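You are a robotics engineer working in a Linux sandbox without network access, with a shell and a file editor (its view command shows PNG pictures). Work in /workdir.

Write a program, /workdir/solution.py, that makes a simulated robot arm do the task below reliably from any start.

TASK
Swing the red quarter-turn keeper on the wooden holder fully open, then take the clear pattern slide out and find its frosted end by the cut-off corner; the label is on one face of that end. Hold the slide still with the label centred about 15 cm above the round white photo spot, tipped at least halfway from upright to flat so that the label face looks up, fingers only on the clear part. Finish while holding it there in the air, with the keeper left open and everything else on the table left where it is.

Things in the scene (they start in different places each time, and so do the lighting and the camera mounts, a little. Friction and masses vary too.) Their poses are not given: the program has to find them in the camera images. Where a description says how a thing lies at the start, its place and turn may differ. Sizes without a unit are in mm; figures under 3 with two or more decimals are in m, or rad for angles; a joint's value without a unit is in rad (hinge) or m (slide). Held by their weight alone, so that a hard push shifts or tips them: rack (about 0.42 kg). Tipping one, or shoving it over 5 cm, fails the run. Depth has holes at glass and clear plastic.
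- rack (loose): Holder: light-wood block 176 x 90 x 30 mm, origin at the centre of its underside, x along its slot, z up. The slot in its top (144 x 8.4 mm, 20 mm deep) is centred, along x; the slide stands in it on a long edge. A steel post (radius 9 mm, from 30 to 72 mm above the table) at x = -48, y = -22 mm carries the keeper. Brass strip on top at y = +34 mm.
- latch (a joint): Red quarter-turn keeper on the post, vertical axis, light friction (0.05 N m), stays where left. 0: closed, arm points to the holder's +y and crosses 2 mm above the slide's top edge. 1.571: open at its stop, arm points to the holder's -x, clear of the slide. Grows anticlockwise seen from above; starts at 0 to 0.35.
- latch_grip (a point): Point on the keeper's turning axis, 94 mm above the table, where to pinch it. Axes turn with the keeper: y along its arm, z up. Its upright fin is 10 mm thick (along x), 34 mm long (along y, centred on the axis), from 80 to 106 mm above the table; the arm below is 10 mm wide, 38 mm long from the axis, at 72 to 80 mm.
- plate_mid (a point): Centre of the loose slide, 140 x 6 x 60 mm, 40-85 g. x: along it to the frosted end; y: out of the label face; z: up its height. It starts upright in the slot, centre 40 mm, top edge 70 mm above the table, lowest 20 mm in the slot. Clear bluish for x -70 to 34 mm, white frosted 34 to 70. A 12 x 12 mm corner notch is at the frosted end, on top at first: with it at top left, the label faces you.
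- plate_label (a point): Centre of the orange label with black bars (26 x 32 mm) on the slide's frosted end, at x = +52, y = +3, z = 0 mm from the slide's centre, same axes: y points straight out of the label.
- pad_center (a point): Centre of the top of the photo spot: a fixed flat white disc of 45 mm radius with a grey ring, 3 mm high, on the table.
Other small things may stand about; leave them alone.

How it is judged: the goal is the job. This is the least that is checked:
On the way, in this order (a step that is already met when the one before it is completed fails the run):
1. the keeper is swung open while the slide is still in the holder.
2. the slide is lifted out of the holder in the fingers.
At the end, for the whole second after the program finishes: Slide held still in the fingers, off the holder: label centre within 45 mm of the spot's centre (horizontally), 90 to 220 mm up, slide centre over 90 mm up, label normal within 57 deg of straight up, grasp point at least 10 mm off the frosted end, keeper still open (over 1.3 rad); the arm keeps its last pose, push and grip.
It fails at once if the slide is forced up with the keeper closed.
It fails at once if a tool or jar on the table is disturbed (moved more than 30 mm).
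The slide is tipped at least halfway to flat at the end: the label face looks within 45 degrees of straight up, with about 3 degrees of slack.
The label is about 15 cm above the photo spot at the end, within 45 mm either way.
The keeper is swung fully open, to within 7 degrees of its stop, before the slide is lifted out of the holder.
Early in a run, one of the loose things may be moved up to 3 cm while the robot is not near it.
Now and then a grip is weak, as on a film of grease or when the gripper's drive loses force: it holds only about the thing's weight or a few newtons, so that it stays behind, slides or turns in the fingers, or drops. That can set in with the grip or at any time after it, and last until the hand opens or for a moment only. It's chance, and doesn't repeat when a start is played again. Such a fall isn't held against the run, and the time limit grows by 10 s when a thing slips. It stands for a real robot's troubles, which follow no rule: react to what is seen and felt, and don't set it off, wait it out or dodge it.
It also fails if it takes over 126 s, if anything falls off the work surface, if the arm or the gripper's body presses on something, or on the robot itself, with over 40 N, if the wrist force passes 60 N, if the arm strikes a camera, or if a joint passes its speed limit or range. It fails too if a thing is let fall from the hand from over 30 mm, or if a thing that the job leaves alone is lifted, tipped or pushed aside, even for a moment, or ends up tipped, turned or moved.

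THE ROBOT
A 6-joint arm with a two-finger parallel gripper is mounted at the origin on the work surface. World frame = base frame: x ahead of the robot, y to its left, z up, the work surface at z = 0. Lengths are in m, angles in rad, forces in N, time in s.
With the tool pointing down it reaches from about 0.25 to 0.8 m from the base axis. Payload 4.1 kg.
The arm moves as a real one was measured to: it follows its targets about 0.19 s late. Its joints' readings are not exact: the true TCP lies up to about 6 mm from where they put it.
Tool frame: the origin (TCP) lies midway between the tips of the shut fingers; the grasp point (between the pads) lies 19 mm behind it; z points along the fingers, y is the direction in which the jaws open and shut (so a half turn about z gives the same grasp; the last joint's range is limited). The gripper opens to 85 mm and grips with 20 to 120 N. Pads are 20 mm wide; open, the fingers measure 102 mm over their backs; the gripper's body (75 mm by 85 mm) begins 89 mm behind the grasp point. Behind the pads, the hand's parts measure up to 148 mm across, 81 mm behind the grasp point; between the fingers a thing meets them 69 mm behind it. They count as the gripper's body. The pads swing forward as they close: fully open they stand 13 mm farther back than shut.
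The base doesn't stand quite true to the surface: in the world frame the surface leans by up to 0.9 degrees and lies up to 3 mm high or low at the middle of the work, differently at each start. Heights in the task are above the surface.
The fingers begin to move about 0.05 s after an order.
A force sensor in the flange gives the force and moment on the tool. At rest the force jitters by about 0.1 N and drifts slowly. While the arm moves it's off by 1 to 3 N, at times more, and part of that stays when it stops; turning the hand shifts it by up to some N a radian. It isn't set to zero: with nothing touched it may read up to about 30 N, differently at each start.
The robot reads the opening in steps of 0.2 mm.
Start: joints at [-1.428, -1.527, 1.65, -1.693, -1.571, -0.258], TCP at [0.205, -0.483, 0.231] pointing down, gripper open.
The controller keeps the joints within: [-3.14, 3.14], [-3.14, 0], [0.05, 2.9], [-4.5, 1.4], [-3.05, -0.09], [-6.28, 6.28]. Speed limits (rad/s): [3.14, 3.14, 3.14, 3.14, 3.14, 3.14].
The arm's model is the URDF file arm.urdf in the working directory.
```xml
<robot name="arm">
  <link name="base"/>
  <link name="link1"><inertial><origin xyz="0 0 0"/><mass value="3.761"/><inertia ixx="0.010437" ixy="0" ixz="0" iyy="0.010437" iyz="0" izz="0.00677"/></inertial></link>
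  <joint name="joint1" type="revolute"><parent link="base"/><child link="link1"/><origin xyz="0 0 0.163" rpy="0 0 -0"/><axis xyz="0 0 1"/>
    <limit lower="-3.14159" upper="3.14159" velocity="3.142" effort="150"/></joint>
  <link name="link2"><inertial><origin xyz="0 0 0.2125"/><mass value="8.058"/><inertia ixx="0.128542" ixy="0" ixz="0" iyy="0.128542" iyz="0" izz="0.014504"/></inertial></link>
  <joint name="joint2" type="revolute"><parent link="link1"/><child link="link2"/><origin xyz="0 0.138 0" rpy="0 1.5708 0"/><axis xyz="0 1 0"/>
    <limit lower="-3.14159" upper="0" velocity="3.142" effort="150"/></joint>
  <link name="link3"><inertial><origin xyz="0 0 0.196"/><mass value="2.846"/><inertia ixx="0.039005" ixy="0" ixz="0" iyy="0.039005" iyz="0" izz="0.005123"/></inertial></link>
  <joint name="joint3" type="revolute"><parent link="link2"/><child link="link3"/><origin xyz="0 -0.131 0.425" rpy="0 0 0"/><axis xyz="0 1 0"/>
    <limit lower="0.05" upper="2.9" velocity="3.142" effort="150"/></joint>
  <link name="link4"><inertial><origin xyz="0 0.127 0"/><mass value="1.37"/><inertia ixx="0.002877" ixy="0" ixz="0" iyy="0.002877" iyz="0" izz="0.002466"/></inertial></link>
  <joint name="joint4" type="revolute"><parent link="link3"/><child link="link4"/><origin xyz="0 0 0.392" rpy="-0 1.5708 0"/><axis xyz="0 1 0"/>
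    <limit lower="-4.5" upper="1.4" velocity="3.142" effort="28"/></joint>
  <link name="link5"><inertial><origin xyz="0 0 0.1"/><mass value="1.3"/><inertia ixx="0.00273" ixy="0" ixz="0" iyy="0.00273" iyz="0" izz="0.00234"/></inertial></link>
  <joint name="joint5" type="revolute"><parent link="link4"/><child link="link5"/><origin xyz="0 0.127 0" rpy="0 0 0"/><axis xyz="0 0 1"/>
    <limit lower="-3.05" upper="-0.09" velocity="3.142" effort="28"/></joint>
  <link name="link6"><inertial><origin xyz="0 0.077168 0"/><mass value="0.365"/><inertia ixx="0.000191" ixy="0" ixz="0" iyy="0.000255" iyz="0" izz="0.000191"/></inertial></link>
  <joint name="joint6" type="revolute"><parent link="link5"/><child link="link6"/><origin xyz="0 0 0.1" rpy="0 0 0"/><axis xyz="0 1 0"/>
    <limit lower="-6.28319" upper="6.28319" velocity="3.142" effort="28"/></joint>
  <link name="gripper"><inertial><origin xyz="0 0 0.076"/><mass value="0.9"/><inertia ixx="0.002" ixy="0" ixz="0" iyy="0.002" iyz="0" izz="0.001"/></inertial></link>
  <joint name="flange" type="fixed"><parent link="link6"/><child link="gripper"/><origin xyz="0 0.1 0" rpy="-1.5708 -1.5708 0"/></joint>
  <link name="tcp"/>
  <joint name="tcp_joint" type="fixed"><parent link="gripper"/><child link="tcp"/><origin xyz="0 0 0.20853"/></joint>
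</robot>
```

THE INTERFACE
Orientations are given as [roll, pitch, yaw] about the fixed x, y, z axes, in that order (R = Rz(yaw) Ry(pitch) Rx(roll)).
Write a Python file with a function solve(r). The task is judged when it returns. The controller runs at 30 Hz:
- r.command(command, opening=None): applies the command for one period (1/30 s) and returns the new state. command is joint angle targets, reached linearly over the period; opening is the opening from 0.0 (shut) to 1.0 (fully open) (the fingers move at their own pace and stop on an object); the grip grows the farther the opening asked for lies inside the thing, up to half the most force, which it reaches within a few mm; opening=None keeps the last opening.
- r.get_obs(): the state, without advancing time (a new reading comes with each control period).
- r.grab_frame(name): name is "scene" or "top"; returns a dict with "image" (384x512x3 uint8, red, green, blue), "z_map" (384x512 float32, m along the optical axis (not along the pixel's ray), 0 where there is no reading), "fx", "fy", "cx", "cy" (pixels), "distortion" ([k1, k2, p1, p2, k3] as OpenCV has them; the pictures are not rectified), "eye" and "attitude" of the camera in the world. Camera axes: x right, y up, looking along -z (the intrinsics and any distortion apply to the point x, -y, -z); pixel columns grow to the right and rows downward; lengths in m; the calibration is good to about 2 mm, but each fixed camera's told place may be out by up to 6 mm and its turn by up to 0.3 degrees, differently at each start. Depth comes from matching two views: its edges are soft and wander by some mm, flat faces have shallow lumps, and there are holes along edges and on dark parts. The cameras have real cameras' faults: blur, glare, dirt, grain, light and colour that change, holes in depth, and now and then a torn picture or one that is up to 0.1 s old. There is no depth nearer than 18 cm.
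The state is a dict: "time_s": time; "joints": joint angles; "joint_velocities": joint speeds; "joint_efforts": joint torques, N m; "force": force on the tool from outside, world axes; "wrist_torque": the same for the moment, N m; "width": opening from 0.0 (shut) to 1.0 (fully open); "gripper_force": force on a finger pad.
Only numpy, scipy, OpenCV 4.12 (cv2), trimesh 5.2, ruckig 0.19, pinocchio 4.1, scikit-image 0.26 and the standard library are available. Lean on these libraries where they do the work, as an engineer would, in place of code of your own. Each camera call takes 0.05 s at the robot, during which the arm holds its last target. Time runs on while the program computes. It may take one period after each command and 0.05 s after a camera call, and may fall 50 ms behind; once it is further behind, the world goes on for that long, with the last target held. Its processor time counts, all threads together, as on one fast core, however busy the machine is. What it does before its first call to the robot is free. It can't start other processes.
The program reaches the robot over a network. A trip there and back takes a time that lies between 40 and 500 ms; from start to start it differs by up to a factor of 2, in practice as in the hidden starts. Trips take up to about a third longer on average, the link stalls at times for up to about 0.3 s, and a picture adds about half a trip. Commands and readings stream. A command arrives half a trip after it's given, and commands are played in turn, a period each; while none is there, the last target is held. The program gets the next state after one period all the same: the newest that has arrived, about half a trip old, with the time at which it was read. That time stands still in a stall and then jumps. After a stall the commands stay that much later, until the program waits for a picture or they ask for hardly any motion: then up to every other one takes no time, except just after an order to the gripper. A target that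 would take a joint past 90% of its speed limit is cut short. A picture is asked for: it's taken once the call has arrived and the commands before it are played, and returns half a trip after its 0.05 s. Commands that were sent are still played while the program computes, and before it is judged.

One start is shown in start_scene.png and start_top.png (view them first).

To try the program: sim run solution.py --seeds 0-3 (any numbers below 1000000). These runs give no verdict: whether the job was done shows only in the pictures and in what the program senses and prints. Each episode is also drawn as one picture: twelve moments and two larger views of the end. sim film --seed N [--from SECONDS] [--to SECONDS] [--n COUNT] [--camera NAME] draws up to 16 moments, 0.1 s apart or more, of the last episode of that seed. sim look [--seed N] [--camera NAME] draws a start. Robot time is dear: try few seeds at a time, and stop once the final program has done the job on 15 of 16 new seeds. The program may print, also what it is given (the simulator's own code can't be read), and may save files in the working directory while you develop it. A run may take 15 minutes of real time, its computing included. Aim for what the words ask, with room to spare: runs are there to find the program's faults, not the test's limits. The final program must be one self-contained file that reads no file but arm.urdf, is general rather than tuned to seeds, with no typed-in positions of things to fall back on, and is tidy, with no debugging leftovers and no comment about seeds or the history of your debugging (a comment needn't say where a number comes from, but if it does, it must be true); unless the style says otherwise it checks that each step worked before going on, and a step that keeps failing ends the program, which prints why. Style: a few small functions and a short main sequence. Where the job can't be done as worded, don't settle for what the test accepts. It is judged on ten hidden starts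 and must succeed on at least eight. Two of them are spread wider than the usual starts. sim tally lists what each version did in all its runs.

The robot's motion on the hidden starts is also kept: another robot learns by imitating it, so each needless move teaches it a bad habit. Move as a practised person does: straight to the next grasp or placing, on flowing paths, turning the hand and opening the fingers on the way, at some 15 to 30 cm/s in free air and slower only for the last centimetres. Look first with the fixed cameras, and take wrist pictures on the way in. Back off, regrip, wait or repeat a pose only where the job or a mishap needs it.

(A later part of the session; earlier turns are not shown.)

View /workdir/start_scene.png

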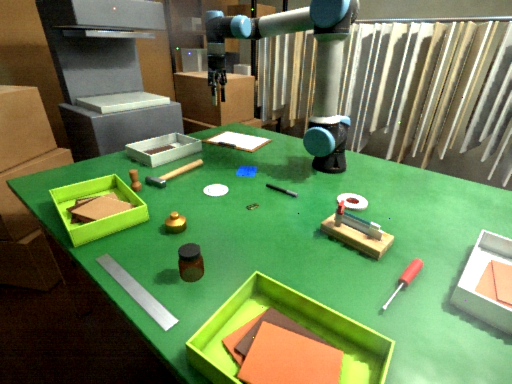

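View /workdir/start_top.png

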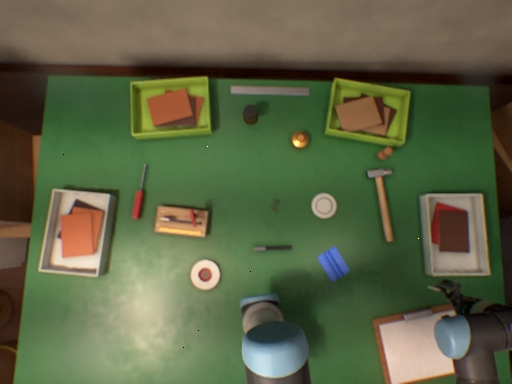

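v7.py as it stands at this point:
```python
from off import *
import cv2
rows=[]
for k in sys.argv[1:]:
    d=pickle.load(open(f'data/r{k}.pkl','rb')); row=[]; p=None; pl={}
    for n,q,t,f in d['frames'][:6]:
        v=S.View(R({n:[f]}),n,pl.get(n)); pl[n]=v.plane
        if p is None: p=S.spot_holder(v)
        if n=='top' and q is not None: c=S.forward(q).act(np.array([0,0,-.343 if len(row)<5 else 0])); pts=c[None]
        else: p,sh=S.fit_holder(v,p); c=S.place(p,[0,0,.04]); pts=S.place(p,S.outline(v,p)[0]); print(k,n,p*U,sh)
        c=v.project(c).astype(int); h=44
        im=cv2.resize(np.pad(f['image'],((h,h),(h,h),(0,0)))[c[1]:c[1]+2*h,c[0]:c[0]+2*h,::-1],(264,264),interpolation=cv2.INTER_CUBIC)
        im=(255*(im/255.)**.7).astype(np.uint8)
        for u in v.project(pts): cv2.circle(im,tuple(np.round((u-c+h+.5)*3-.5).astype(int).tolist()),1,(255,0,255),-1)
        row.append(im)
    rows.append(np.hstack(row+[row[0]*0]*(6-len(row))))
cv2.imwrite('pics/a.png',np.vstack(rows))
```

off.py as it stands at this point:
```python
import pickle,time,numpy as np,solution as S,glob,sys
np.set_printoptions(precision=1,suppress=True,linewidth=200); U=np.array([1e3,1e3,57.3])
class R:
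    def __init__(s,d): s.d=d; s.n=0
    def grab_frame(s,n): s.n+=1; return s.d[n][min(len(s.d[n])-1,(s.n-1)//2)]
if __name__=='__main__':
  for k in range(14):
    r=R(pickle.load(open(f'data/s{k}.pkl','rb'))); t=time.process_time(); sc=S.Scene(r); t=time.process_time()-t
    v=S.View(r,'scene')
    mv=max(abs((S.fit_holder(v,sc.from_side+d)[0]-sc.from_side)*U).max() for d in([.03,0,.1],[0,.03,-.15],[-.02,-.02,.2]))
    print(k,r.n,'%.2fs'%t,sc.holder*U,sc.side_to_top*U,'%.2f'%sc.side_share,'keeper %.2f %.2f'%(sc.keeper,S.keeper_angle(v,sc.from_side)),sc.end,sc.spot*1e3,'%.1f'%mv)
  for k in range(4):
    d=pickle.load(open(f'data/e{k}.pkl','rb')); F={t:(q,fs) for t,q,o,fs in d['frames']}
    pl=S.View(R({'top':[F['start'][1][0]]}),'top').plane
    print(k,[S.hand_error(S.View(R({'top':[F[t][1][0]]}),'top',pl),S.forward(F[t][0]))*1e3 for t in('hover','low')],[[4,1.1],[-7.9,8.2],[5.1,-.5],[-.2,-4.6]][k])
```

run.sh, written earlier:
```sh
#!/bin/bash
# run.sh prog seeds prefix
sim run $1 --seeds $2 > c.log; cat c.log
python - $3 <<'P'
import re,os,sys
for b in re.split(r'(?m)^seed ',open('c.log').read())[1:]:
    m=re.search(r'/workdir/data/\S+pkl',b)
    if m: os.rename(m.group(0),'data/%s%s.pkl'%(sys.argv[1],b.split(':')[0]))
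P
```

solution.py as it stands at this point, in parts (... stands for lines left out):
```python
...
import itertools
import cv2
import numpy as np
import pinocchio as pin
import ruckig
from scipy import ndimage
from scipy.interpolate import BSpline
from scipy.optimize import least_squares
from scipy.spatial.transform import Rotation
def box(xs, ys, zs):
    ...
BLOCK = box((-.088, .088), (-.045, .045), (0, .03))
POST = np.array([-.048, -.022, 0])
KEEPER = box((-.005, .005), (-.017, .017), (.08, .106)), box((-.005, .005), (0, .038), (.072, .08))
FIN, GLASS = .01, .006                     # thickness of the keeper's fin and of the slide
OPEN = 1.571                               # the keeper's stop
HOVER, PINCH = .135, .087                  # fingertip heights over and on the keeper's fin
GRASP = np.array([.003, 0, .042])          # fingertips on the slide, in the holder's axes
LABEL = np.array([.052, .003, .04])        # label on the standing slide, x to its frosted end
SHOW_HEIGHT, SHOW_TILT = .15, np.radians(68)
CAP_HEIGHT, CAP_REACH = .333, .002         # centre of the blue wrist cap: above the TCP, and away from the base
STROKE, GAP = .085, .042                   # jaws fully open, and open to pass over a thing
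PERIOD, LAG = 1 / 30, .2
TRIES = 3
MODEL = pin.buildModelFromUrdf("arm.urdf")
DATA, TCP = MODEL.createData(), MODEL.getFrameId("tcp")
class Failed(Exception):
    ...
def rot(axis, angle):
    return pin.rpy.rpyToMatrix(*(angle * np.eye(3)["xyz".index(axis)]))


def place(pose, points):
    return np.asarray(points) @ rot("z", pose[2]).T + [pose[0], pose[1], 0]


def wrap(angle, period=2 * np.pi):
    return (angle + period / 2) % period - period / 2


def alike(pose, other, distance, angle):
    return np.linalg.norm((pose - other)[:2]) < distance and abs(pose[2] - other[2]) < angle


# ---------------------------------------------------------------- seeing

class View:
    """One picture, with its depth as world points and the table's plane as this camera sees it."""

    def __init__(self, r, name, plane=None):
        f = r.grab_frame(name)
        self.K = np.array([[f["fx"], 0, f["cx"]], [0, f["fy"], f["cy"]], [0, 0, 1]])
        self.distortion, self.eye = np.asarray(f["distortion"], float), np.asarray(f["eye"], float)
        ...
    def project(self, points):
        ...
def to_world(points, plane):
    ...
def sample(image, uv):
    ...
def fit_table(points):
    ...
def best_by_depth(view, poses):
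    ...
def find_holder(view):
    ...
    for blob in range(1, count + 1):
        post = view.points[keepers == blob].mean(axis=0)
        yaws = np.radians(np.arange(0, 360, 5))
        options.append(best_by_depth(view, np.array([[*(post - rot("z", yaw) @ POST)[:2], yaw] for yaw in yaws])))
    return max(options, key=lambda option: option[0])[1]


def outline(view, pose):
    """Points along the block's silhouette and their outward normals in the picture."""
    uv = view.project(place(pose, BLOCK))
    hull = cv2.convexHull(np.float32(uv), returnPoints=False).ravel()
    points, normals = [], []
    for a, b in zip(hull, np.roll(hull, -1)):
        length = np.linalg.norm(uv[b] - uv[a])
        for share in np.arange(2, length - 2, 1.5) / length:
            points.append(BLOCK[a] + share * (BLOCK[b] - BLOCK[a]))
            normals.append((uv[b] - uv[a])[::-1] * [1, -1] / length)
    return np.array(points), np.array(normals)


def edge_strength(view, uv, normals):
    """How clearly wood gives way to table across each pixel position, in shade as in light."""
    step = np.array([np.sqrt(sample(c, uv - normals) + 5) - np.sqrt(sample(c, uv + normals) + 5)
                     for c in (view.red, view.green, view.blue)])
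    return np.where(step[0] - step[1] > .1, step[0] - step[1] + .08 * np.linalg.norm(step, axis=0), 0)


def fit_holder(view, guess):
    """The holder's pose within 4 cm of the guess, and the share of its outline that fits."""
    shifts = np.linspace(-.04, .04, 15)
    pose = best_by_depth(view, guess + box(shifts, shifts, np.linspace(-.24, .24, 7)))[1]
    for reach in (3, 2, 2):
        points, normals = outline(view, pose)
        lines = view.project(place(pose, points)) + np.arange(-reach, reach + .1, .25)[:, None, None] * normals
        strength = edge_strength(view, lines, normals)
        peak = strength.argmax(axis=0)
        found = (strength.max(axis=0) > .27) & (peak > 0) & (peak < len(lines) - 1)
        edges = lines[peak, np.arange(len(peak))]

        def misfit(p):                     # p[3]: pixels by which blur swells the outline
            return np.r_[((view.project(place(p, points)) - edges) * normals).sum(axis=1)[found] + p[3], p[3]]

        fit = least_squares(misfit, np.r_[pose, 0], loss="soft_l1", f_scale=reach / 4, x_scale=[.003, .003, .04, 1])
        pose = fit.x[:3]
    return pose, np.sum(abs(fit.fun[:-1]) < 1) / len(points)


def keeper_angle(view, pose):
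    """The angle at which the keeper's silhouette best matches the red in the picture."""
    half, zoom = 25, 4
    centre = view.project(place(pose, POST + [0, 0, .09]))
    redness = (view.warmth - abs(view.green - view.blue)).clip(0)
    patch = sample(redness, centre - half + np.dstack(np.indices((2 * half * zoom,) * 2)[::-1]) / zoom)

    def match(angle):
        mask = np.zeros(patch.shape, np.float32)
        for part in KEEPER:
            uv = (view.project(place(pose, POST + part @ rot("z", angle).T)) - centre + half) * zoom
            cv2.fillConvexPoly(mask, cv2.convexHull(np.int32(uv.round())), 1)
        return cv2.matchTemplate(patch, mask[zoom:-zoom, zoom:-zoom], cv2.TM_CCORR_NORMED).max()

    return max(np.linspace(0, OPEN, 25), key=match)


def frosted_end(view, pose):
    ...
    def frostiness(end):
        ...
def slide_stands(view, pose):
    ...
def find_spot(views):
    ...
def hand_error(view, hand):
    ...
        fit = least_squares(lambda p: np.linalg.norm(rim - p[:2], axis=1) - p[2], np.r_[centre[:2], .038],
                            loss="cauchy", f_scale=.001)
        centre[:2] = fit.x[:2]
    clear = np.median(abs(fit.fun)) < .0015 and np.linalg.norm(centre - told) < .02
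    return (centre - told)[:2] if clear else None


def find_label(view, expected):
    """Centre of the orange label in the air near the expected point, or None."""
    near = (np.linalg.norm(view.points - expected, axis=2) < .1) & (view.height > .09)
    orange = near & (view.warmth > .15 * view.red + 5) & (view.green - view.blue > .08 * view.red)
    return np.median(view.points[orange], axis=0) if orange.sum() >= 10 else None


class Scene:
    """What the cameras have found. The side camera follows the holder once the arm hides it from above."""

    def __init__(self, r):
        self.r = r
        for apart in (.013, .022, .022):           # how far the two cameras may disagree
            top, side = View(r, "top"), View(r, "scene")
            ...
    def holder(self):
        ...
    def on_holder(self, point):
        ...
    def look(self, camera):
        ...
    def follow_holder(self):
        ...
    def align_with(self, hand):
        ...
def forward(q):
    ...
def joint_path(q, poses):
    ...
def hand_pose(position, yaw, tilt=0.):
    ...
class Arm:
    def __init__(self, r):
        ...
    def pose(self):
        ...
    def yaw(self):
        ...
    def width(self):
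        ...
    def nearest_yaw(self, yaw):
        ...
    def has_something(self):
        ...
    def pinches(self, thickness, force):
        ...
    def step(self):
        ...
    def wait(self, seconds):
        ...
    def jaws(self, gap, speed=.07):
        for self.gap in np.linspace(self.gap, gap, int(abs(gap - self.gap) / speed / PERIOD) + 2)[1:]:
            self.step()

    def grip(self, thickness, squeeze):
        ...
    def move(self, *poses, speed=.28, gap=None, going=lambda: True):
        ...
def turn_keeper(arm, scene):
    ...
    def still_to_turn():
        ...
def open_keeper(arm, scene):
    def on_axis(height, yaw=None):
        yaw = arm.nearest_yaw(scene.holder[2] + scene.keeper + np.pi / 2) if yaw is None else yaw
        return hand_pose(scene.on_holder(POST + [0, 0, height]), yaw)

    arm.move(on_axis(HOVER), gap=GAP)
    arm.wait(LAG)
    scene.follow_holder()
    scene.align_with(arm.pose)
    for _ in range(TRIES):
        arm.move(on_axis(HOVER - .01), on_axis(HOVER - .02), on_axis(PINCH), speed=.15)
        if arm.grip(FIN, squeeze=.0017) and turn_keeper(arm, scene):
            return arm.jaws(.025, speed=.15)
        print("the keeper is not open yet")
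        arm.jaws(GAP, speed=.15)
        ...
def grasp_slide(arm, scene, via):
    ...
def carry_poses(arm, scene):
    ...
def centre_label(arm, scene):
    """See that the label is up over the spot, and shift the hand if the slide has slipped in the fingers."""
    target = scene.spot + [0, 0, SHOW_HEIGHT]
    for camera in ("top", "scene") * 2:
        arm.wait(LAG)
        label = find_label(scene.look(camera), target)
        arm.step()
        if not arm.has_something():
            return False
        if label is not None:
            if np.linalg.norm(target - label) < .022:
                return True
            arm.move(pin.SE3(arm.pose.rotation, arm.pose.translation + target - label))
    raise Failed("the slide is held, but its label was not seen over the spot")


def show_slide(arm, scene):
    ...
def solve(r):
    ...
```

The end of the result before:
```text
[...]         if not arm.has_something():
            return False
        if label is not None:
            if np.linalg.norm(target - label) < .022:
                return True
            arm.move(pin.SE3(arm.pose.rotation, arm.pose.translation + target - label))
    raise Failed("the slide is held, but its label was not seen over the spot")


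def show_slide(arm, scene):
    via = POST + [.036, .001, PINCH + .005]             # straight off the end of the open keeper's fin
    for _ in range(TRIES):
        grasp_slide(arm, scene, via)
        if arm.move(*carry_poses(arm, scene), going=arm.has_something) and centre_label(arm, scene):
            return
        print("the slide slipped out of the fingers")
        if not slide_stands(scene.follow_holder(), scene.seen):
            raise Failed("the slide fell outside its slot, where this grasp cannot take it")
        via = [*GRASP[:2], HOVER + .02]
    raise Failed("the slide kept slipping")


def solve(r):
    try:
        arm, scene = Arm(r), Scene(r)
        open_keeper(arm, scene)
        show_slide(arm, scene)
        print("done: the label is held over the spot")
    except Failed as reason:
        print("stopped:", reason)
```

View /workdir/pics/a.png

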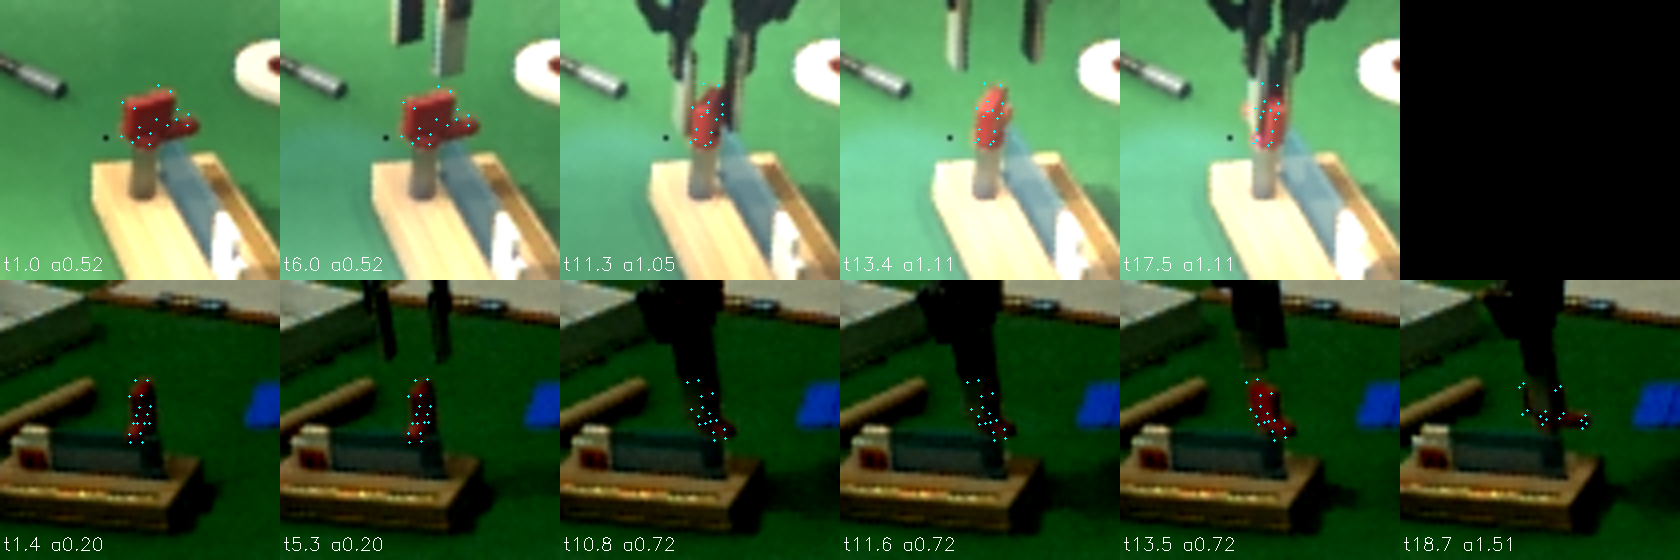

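```bash
cd /workdir; python - <<'E'
s=open('solution.py').read()
def rep(a,b):
    global s
    assert s.count(a)==1,a
    s=s.replace(a,b)
rep("            return arm.jaws(.025, speed=.15)\n","            arm.jaws(.025, speed=.15)\n            return\n")
rep("""        for self.gap in np.linspace(self.gap, gap, int(abs(gap - self.gap) / speed / PERIOD) + 2)[1:]:
""","""        for between in np.linspace(self.gap, gap, int(abs(gap - self.gap) / speed / PERIOD) + 2)[1:]:
            self.gap = between
""")
rep("One picture, with its depth as world points and the table's plane as this camera sees it.","One picture, with its depth as points over the table's plane as this camera sees it.")
rep("def wrap(angle, period=2 * np.pi):","def wrap(angle, period):")
open('solution.py','w').write(s)
E
sim run solution.py --seeds 1000-1015 | grep -v printed | sed 's/(forces smoothed.*limit)//' | tee final.log
```

```text
seed 1000: ran (17.82 s, 0.22 s of it while the program computed)
  peaks : {'wrist_N': 17.4, 'joint_speed': 0.47}
    done: the label is held over the spot
seed 1001: ran (15.96 s, 0.74 s of it while the program computed)
  peaks : {'wrist_N': 14.38, 'joint_speed': 0.47}
    stopped: the holder was lost from sight
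seed 1002: ran (20.85 s, 0.4 s of it while the program computed)
  peaks : {'wrist_N': 14.85, 'joint_speed': 0.47}
    done: the label is held over the spot
seed 1003: ran (20.6 s, 0.52 s of it while the program computed)
  peaks : {'wrist_N': 18.34, 'joint_speed': 0.47}
    done: the label is held over the spot
seed 1004: ran (19.94 s, 0.23 s of it while the program computed)
  peaks : {'wrist_N': 17.21, 'joint_speed': 0.47}
    done: the label is held over the spot
seed 1005: ran (20.72 s, 0.38 s of it while the program computed)
  peaks : {'wrist_N': 16.71, 'joint_speed': 0.46}
    done: the label is held over the spot
seed 1006: ran (22.21 s, 0.68 s of it while the program computed)
  peaks : {'wrist_N': 12.87, 'joint_speed': 0.47}
    done: the label is held over the spot
seed 1007: ran (26.07 s, 0.35 s of it while the program computed)
  peaks : {'wrist_N': 16.33, 'joint_speed': 0.47}
    the slide slipped out of the fingers
    done: the label is held over the spot
seed 1008: ran (22.56 s, 0.93 s of it while the program computed)
  peaks : {'wrist_N': 10.56, 'joint_speed': 0.47}
    done: the label is held over the spot
seed 1009: ran (20.36 s, 0.36 s of it while the program computed)
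  peaks : {'wrist_N': 15.08, 'joint_speed': 0.47}
    done: the label is held over the spot
seed 1010: ran (24.97 s, 1.06 s of it while the program computed)
  peaks : {'wrist_N': 13.1, 'joint_speed': 0.47}
    done: the label is held over the spot
seed 1011: ran (21.52 s, 0.58 s of it while the program computed)
  peaks : {'wrist_N': 15.01, 'joint_speed': 0.47}
    done: the label is held over the spot
seed 1012: ran (18.39 s, 0.39 s of it while the program computed)
  peaks : {'wrist_N': 13.32, 'joint_speed': 0.46}
    done: the label is held over the spot
seed 1013: ran (17.87 s, 0.31 s of it while the program computed)
  peaks : {'wrist_N': 14.63, 'joint_speed': 0.46}
    done: the label is held over the spot
seed 1014: ran (19.47 s, 0.42 s of it while the program computed)
  peaks : {'wrist_N': 18.64, 'joint_speed': 0.47}
    done: the label is held over the spot
seed 1015: ran (19.81 s, 0.18 s of it while the program computed)
  peaks : {'wrist_N': 19.7, 'joint_speed': 0.47}
    done: the label is held over the spot
seed 1000 drawn, picture: /workdir/pics/film_77_1000.png
seed 1001 drawn, picture: /workdir/pics/film_77_1001.png
seed 1002 drawn, picture: /workdir/pics/film_77_1002.png
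seed 1003 drawn, picture: /workdir/pics/film_77_1003.png
seed 1004 drawn, picture: /workdir/pics/film_77_1004.png
seed 1005 drawn, picture: /workdir/pics/film_77_1005.png
seed 1006 drawn, picture: /workdir/pics/film_77_1006.png
seed 1007 drawn, picture: /workdir/pics/film_77_1007.png
seed 1008 drawn, picture: /workdir/pics/film_77_1008.png
seed 1009 drawn, picture: /workdir/pics/film_77_1009.png
seed 1010 drawn, picture: /workdir/pics/film_77_1010.png
seed 1011 drawn, picture: /workdir/pics/film_77_1011.png
seed 1012 drawn, picture: /workdir/pics/film_77_1012.png
seed 1013 drawn, picture: /workdir/pics/film_77_1013.png
seed 1014 drawn, picture: /workdir/pics/film_77_1014.png
seed 1015 drawn, picture: /workdir/pics/film_77_1015.png
16 run
```

```bash
cd /workdir; cat > mont.py <<'E'
import cv2,numpy as np,sys,glob
fs=sys.argv[1:]
for j in range(0,len(fs),8):
    ims=[]
    for f in fs[j:j+8]:
        im=cv2.imread(f)[675:]; t=np.hstack([im[100:360,90:510],im[120:380,690:1110]]); cv2.putText(t,f[-8:-4],(3,20),0,.7,(255,255,255),2); ims.append(t)
    ims+=[ims[0]*0]*(len(ims)%2)
    cv2.imwrite('pics/m%d.png'%(j//8),np.vstack([np.hstack(ims[i:i+2]) for i in range(0,len(ims),2)]))
E
python mont.py pics/film_77_10*.png; ./run.sh dev.py 1001 r | grep -v pkl; sed -i 's/\[:6\]/[:7]/; s/(6-len/(7-len/; s/spot_holder/find_holder/' v7.py; python v7.py 1001
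```

View /workdir/pics/m0.png

View /workdir/pics/m1.png

View /workdir/pics/a.png

```text
seed 1001: ran (25.0 s, 0.84 s of it while the program computed)
  peaks (forces smoothed over 0.04 s; joint_speed as a share of its limit): {'wrist_N': 19.68, 'joint_speed': 0.47}
  printed:
    t 7.6 holder d [-0.7 -0.6  0.4] post d [-0.6 -0.3] k 0.32
    holder [475.3 119.5 127.3] align [ 4.5  6.8 -0.4] keeper 0.33 end 1 spot [ 548. -244.    3.]
    True t 10.2 grip w 9.1 f 13.8
    t 12.6 holder d [0.1 3.9 1.8] post d [0.7 5.5] k 1.56
    True t 15.1 grip w 5.2 f 14.6
    t 18.7 label [60.3 29.7 28.8] q [ -10.  -53.   84.  -96. -156.   26.]
    t 20.5 label None q [ -14.  -57.   98. -115. -157.   18.]
    t 21.5 label [11.5 44.1 31.4] q [ -14.  -57.   98. -115. -157.   18.]
    t 23.3 label None q [ -18.  -54.  102. -132. -158.    7.]
    stopped: the slide is held, but its label was not seen over the spot
    carry force min 60.1 width 2.7..2.7
seed 1001 drawn, picture: /workdir/pics/film_78_1001.png
1 run
1001 top [475.3 112.9 127.3] 1.0
1001 scene [488.2 129.7 130. ] 0.6122448979591837
1001 top [475.3 112.9 127.4] 1.0
1001 scene [468.5 114.2 131.9] 0.4166666666666667
1001 scene [481.2 123.6 128.4] 0.3125
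1001 scene [462.3 112.9 131.5] 0.4421052631578947
```

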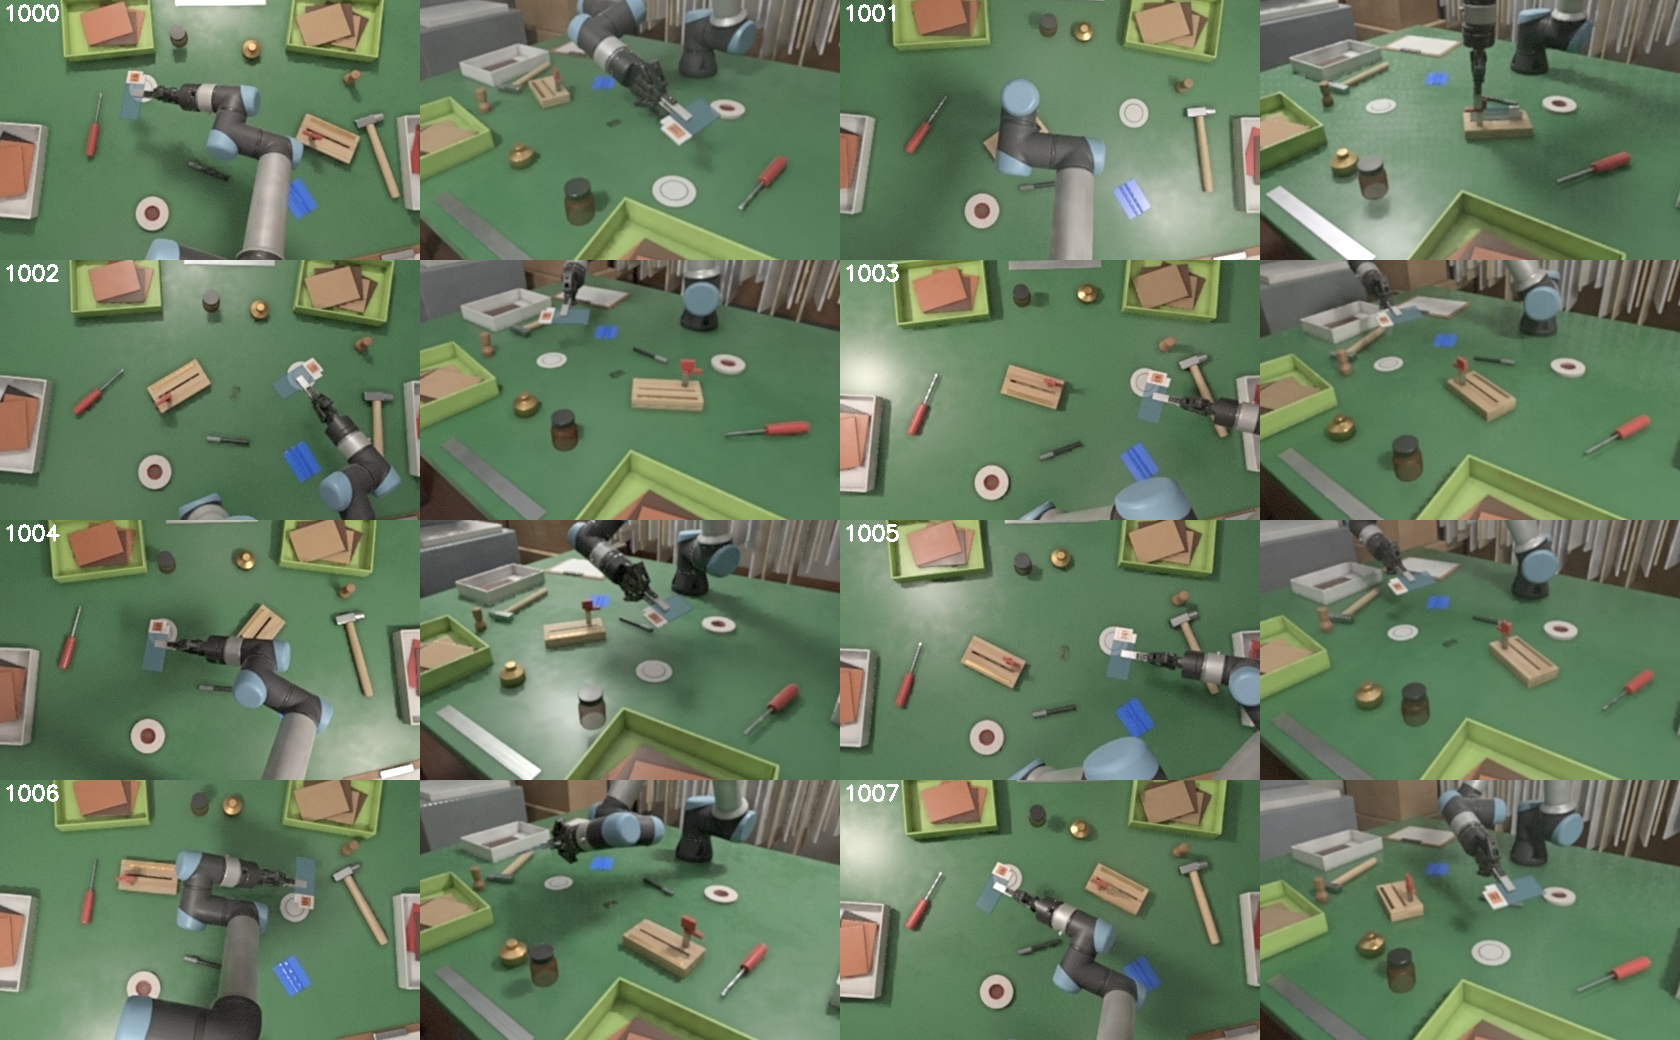

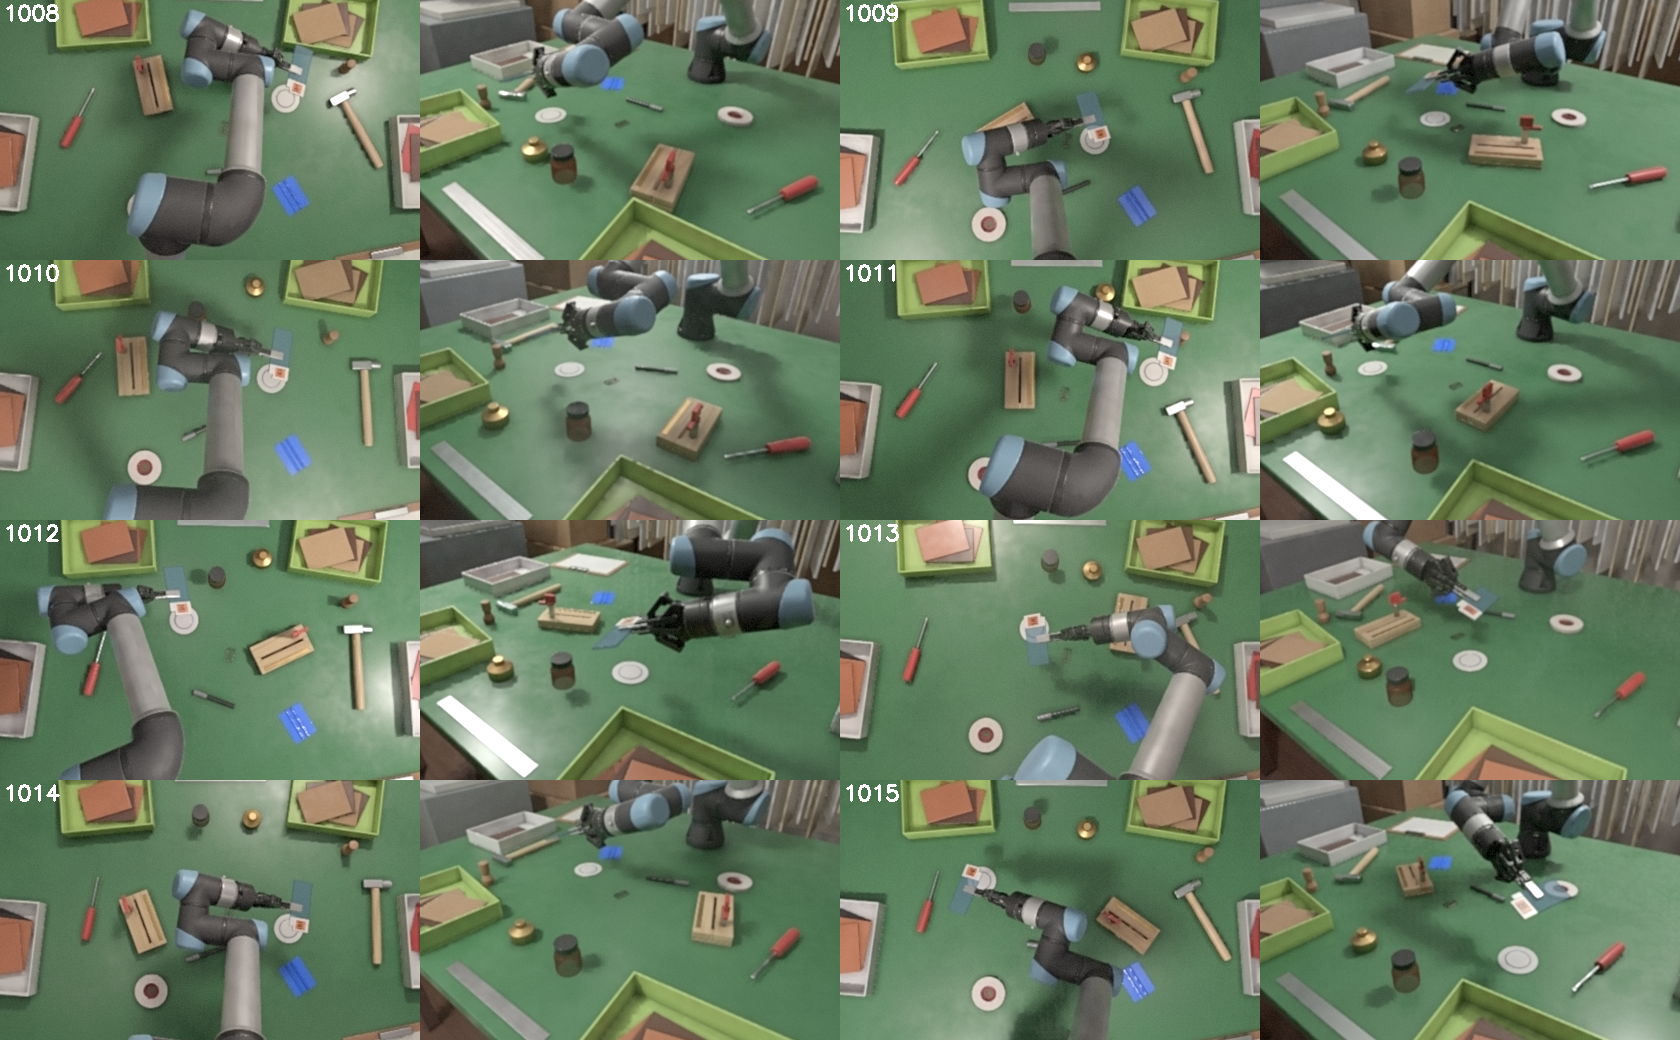

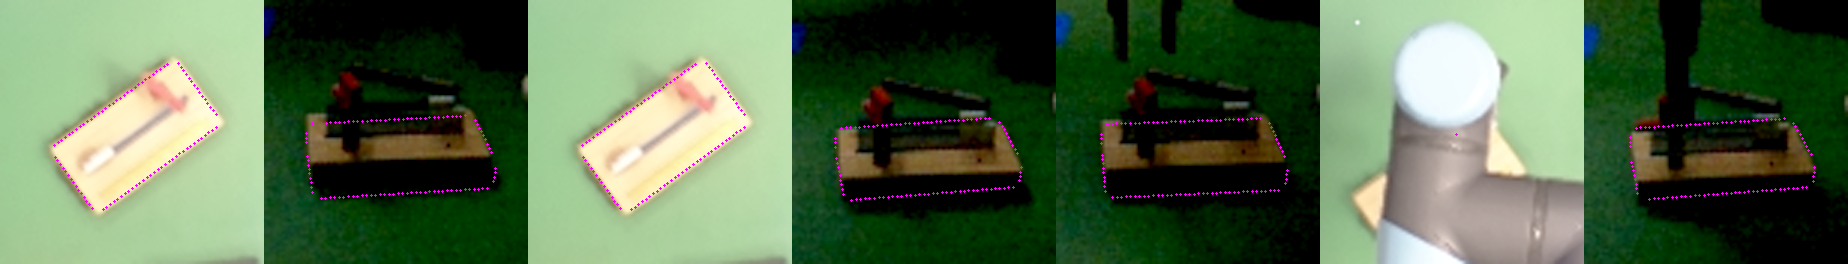

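```bash
cd /workdir; cat > v9.py <<'E'
from off import *
import cv2
F=pickle.load(open('data/r1001.pkl','rb'))['frames']; row=[]
pl={x[0]:S.View(R({x[0]:[x[3]]}),x[0]).plane for x in F[2:4]}; e=np.array([.548,-.244,.153])
for x in F[-4:]:
    v=S.View(R({x[0]:[x[3]]}),x[0],pl[x[0]]); c=v.project(e).astype(int); h=50
    near=(np.linalg.norm(v.points-e,axis=2)<.1)&(v.height>.09); o=near&(v.warmth>.15*v.red+5)&(v.green-v.blue>.08*v.red)
    im=x[3]['image'][...,::-1].copy(); m=im.copy(); m[near]=m[near]//2; m[o]=(255,0,255)
    row.append(np.vstack([cv2.resize(i[c[1]-h:c[1]+h,c[0]-h:c[0]+h],(400,400),interpolation=0) for i in(im,m)])); print(x[3]['image'][c[1]-2:c[1]+3,c[0]].tolist())
cv2.imwrite('pics/a.png',np.hstack(row))
E
python v9.py
```

View /workdir/pics/a.png

```text
[[255, 246, 209], [255, 242, 192], [247, 224, 166], [254, 226, 163], [243, 220, 160]]
[[0, 0, 0], [0, 0, 0], [0, 0, 0], [0, 0, 0], [0, 0, 0]]
[[137, 116, 100], [154, 125, 111], [155, 121, 107], [168, 133, 115], [242, 211, 190]]
[[39, 38, 27], [31, 28, 17], [36, 34, 27], [33, 33, 31], [30, 31, 31]]
```

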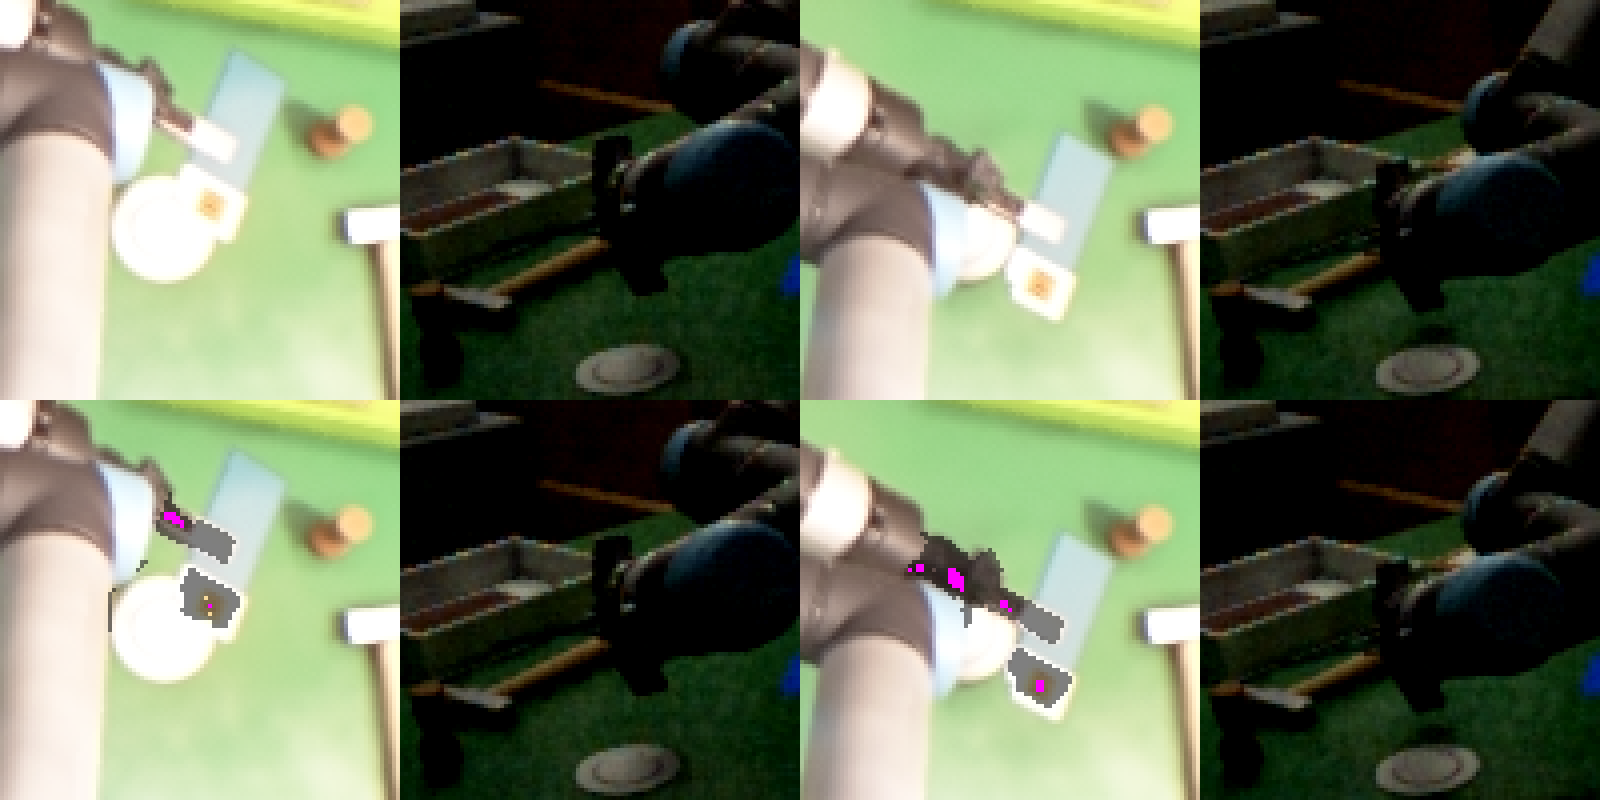

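```bash
cd /workdir; cp solution.py v_a.py; python - <<'E'
s=open('solution.py').read()
def rep(a,b):
    global s
    assert s.count(a)==1,a
    s=s.replace(a,b)
a=s.index('def find_label'); b=s.index('class Scene')
s=s[:a]+'''def find_label(view, hand):
    """Centre of the orange patch on what the hand holds, or None. Of the slide, only the frosted end gives depth."""
    x, y, z = np.moveaxis((to_world(view.points, view.plane) - hand.translation) @ hand.rotation, 2, 0)
    frosted = (abs(y) < .02) & (np.hypot(x, z) < .09) & (z > -.06) & ((abs(x) > .026) | (z > .012))
    if frosted.sum() < 30:
        return None
    tint = ((view.red - view.blue) / (view.red + 20))[frosted]
    orange = tint > max(np.percentile(tint, 25) + .15, .15)
    return np.median(view.points[frosted][orange], axis=0) if orange.sum() >= 10 else None


'''+s[b:]
rep("find_label(scene.look(camera), target)","find_label(scene.look(camera), arm.pose)")
a=s.index('def outline'); b=s.index('def edge_strength')
s=s[:a]+'''def outline(view, pose):
    """Points along the block's silhouette and round its top face, and their outward normals in the picture."""
    uv, sides = view.project(place(pose, BLOCK)), set()
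    for corners in (np.arange(8), np.flatnonzero(BLOCK[:, 2])):
        hull = corners[cv2.convexHull(np.float32(uv[corners]), returnPoints=False).ravel()]
        sides.update(zip(hull, np.roll(hull, -1)))
    points, normals = [], []
    for a, b in sides:
        length = np.linalg.norm(uv[b] - uv[a])
        for share in np.arange(2, length - 2, 1.5) / length:
            points.append(BLOCK[a] + share * (BLOCK[b] - BLOCK[a]))
            normals.append((uv[b] - uv[a])[::-1] * [1, -1] / length)
    return np.array(points), np.array(normals)


'''+s[b:]
open('solution.py','w').write(s)
E
cat > ev3.py <<'E'
from off import *
import os
D=[]; V=lambda x,pl=None:S.View(R({x[0]:[x[3]]}),x[0],pl); lab=[]
for fn in sorted(glob.glob('data/r*.pkl')+glob.glob('data/k*.pkl')):
    k=fn[5:-4]; F=pickle.load(open(fn,'rb'))['frames']
    T=V(F[0]); s0=V(F[1]); ss=[s0]+[V(x,s0.plane) for x in F[2:] if x[0]=='scene' and x[1] is None]
    ss+=[V([x for x in F if x[0]=='scene' and x[1] is not None][0],s0.plane)]
    D.append((k,T,S.find_holder(T),ss))
    if len(sys.argv)>1:
      sp=S.find_spot([T,s0])+[0,0,.15]
      for x in F:
        if x[1] is not None and S.forward(x[1]).rotation[2,2]>-.5:
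            l=S.find_label(V(x,(T if x[0]=='top' else s0).plane),S.forward(x[1])); print(k,x[0],None if l is None else np.round((l-sp)*1e3),end=' | ')
print()
src=open('solution.py').read(); fh=src[src.index('def outline'):src.index('def keeper_angle')]
old=open('v_a.py').read(); old=old[old.index('def outline'):old.index('def keeper_angle')]
def run(name,code):
    exec(code,S.__dict__); o=[]
    for k,T,r0,ss in D:
        pt,st=S.fit_holder(T,r0); rs=[S.fit_holder(ss[0],pt)]
        for v in ss:
            for d in([0,0,0],[.003,.002,.03]): rs.append(S.fit_holder(v,rs[0][0]+d))
        P=np.array([r[0] for r in rs]); sp=np.ptp(P,axis=0); e=P-pt
        o.append([np.hypot(*sp[:2])*1e3,sp[2]*57.3,np.hypot(*e[:,:2].T).max()*1e3,abs(e[:,2]).max()*57.3,min(r[1] for r in rs)*100,st*100])
    o=np.array(o); print(name,'rms',np.sqrt((o**2).mean(0)),'max',o.max(0)[:4],[D[i][0] for i in o.argmax(0)[:4]],'min',o.min(0)[4:],np.sort(o[:,0])[-4:])
def wt(c,cap): return c.replace("        def misfit",f"        weight = (strength.max(axis=0)[found] / {cap}).clip(max=1)\n        def misfit").replace("return np.r_[((view.project(place(p, points)) - edges) * normals).sum(axis=1)[found] + p[3], p[3]]","return np.r_[weight*(((view.project(place(p, points)) - edges) * normals).sum(axis=1)[found] + p[3]), p[3]]")
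if __name__=='__main__':
  run('old',old); run('top',fh); run('top w1.5',wt(fh,1.5)); run('top w3',wt(fh,3)); run('top .16',fh.replace('+ .08 *','+ .16 *')); run('top .16 w2',wt(fh.replace('+ .08 *','+ .16 *'),2)); run('top .16 w2 4',wt(fh.replace('+ .08 *','+ .16 *').replace('(3, 2, 2)','(4, 3, 2)'),2))
  run('toponly',fh.replace("(np.arange(8), np.flatnonzero(BLOCK[:, 2]))","(np.flatnonzero(BLOCK[:, 2]),)"))
E
OMP_NUM_THREADS=1 python ev3.py 1
```

```text
k30 top [-6.  2. -4.] | k30 top [-6.  1. -7.] | k30 scene [-2.  4. -2.] | k31 top [ 7.  2. -1.] | k31 top [ 7.  2. -2.] | k31 scene [ 6.  1. -2.] | k33 top [ 5.  1. -0.] | k33 top [ 4.  0. -2.] | k33 scene None | k36 top [-1. -1. -5.] | k36 top [ 2.  1. -6.] | k36 scene [ 0.  9. -6.] | k37 top [-1.  1. -4.] | k37 top [-0.  1. -5.] | k37 scene [ 3.  8. -7.] | k38 top [ 2.  9. -6.] | k39 top [ 1. -4. -5.] | k40 top [-4. -1. -5.] | k40 top [-4. -2. -6.] | k40 scene None | r0 top [ 1.  2. -2.] | r1 top [-3.  6. -2.] | r10 top [-6.  0. -9.] | r1001 top [-0. -7. -4.] | r1001 scene None | r1001 top [-60. -36. -28.] | r1001 scene None | r11 top [-0. -4. -3.] | r12 top [-5.  6. -5.] | r13 top [ 1.  3. -3.] | r14 top [-0.  5. -3.] | r15 top [ 2.  1. -3.] | r16 top [-9. -8. -7.] | r17 top [-11.   5.  -2.] | r18 top [-4.  7. -5.] | r19 top [ 4.  7. -3.] | r2 top [ 8.  0. -3.] | r20 top [ 2. -2. -1.] | r21 top [ 1.  6. -5.] | r22 top [-5.  4. -2.] | r23 top [-7.  2. -2.] | r24 top [-8.  4. -4.] | r25 top [-3.  1. -5.] | r26 top [0. 3. 0.] | r27 top [ 2. -2. -4.] | r3 top [ 3.  2. -2.] | r4 top [-0.  2. -4.] | r5 top [-4. -2. -1.] | r6 top [-5.  2. -3.] | r7 top [-5. -1. -5.] | r8 top [-4. -1. -2.] | r9 top [ 4.  4. -2.] | 
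old rms [ 4.5  0.8  8.6  1.3 81.3 99.2] max [27.3  3.7 21.9  4.8] ['r1001', 'r1001', 'r1001', 'r1001'] min [30.2 94.6] [ 2.6  3.3  4.1 27.3]
top rms [ 1.7  1.   8.   1.2 70.5 94.9] max [ 5.5  4.5 13.3  3.2] ['r11', 'r26', 'r26', 'r11'] min [44.2 64.7] [2.4 2.5 4.5 5.5]
top w1.5 rms [ 1.6  1.   7.9  1.1 75.  95. ] max [ 5.8  5.2 13.8  3.5] ['r26', 'r26', 'r26', 'r26'] min [51.  64.7] [2.  2.4 5.  5.8]
top w3 rms [ 1.2  0.5  7.7  1.  77.3 95.7] max [ 4.7  1.2 13.   3.8] ['r4', 'r4', 'r16', 'r26'] min [56.3 64.7] [1.7 1.7 2.2 4.7]
top .16 rms [ 1.3  0.8  7.8  1.1 75.  95.7] max [ 5.2  3.8 13.8  2.9] ['r26', 'r26', 'r17', 'r11'] min [49.  72.7] [2.3 2.3 3.7 5.2]
top .16 w2 rms [ 1.   0.7  7.8  1.  79.  95.9] max [ 3.5  3.5 13.3  3.2] ['r26', 'r26', 'r17', 'r11'] min [53.8 72.7] [1.6 1.9 2.3 3.5]
top .16 w2 4 rms [ 1.3  0.7  7.9  1.  79.  96.4] max [ 6.4  3.5 13.8  2.8] ['r26', 'r26', 'r26', 'r11'] min [46.1 71.9] [1.8 2.  2.5 6.4]
toponly rms [ 3.8  1.5  9.   1.7 70.4 97.3] max [12.3  5.2 15.6  3.8] ['k38', 'r26', 'k40', 'r5'] min [44.5 57.8] [ 7.7 10.9 11.7 12.3]
```

```bash
cd /workdir; python - <<'E'
s=open('solution.py').read()
def rep(a,b):
    global s
    assert s.count(a)==1,a
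    s=s.replace(a,b)
rep('''Points along the block's silhouette and round its top face, and their outward normals in the picture.''','''Points on the block's silhouette and, in a side view, round its top face, with their outward normals.''')
rep("""    for corners in (np.arange(8), np.flatnonzero(BLOCK[:, 2])):
""","""    side_view = np.linalg.norm(uv[1] - uv[0]) > 5
    for corners in (np.arange(8), np.flatnonzero(BLOCK[:, 2]))[:1 + side_view]:
""")
rep("+ .08 *","+ .14 *")
rep("""        edges = lines[peak, np.arange(len(peak))]
""","""        edges, weight = lines[peak, np.arange(len(peak))], found * (strength.max(axis=0) / 3).clip(max=1)

        def gaps(p):                       # p[3]: pixels by which blur swells the outline
            return ((view.project(place(p, points)) - edges) * normals).sum(axis=1) + p[3]

""")
a=s.index("\n        def misfit"); b=s.index("def keeper_angle")
s=s[:a]+"""        fit = least_squares(lambda p: np.r_[weight * gaps(p), p[3]], np.r_[pose, 0],
                            loss="soft_l1", f_scale=reach / 4, x_scale=[.003, .003, .04, 1])
        pose = fit.x[:3]
    return pose, np.mean(found & (abs(gaps(fit.x)) < 1))


"""+s[b:]
open('solution.py','w').write(s)
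E
sed -n '/^def outline/,/^def keeper_angle/p' solution.py
cat > ev4.py <<'E'
from ev3 import *
run('new',fh); run('new w4',fh.replace('/ 3).clip','/ 4.5).clip')); run('new w2',fh.replace('/ 3).clip','/ 2).clip'))
exec(fh,S.__dict__); A=[S.fit_holder(T,r0)[0] for k,T,r0,ss in D]; 
mv=[abs((S.fit_holder(ss[-1],p+d)[0]-S.fit_holder(ss[-1],p)[0])*U).max() for p,(k,T,r0,ss) in zip(A,D) for d in([.025,0,.1],[0,.025,-.15],[-.02,-.02,.15])]; print(np.sort(mv)[-8:])
print('ends',set(S.frosted_end(T,p) for p,(k,T,r0,ss) in zip(A,D)),'stands',np.mean([S.slide_stands(ss[-1],S.fit_holder(ss[-1],p)[0]) for p,(k,T,r0,ss) in zip(A,D)]))
exec(old,S.__dict__); B=[S.fit_holder(T,r0)[0] for k,T,r0,ss in D]; print(abs((np.array(A)-B)*U).max(0))
E
OMP_NUM_THREADS=1 python ev4.py
```

```text
def outline(view, pose):
    """Points on the block's silhouette and, in a side view, round its top face, with their outward normals."""
    uv, sides = view.project(place(pose, BLOCK)), set()
    side_view = np.linalg.norm(uv[1] - uv[0]) > 5
    for corners in (np.arange(8), np.flatnonzero(BLOCK[:, 2]))[:1 + side_view]:
        hull = corners[cv2.convexHull(np.float32(uv[corners]), returnPoints=False).ravel()]
        sides.update(zip(hull, np.roll(hull, -1)))
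    points, normals = [], []
    for a, b in sides:
        length = np.linalg.norm(uv[b] - uv[a])
        for share in np.arange(2, length - 2, 1.5) / length:
            points.append(BLOCK[a] + share * (BLOCK[b] - BLOCK[a]))
            normals.append((uv[b] - uv[a])[::-1] * [1, -1] / length)
    return np.array(points), np.array(normals)


def edge_strength(view, uv, normals):
    """How clearly wood gives way to table across each pixel position, in shade as in light."""
    step = np.array([np.sqrt(sample(c, uv - normals) + 5) - np.sqrt(sample(c, uv + normals) + 5)
                     for c in (view.red, view.green, view.blue)])
    return np.where(step[0] - step[1] > .1, step[0] - step[1] + .14 * np.linalg.norm(step, axis=0), 0)


def fit_holder(view, guess):
    """The holder's pose within 4 cm of the guess, and the share of its outline that fits."""
    shifts = np.linspace(-.04, .04, 15)
    pose = best_by_depth(view, guess + box(shifts, shifts, np.linspace(-.24, .24, 7)))[1]
    for reach in (3, 2, 2):
        points, normals = outline(view, pose)
        lines = view.project(place(pose, points)) + np.arange(-reach, reach + .1, .25)[:, None, None] * normals
        strength = edge_strength(view, lines, normals)
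        peak = strength.argmax(axis=0)
        found = (strength.max(axis=0) > .27) & (peak > 0) & (peak < len(lines) - 1)
        edges, weight = lines[peak, np.arange(len(peak))], found * (strength.max(axis=0) / 3).clip(max=1)

        def gaps(p):                       # p[3]: pixels by which blur swells the outline
            return ((view.project(place(p, points)) - edges) * normals).sum(axis=1) + p[3]

        fit = least_squares(lambda p: np.r_[weight * gaps(p), p[3]], np.r_[pose, 0],
                            loss="soft_l1", f_scale=reach / 4, x_scale=[.003, .003, .04, 1])
        pose = fit.x[:3]
    return pose, np.mean(found & (abs(gaps(fit.x)) < 1))


def keeper_angle(view, pose):

new rms [ 1.   0.5  7.9  1.  71.8 99.1] max [ 3.3  1.6 14.1  2.8] ['r4', 'r26', 'r21', 'r11'] min [47.6 93.5] [1.6 1.7 2.1 3.3]
new w4 rms [ 1.   0.4  7.9  1.  71.2 99.2] max [ 3.6  1.3 14.1  2.6] ['r4', 'r11', 'r21', 'r26'] min [46.2 93.5] [1.5 1.6 1.6 3.6]
new w2 rms [ 1.1  0.8  8.   1.1 73.1 99.1] max [ 4.   4.7 14.   3.2] ['r26', 'r26', 'r21', 'r11'] min [50.  94.6] [1.7 1.9 2.9 4. ]
[0.4 0.4 0.4 0.5 0.5 0.6 0.7 0.9]
ends {1} stands 0.9
[0.6 0.5 0.3]
```

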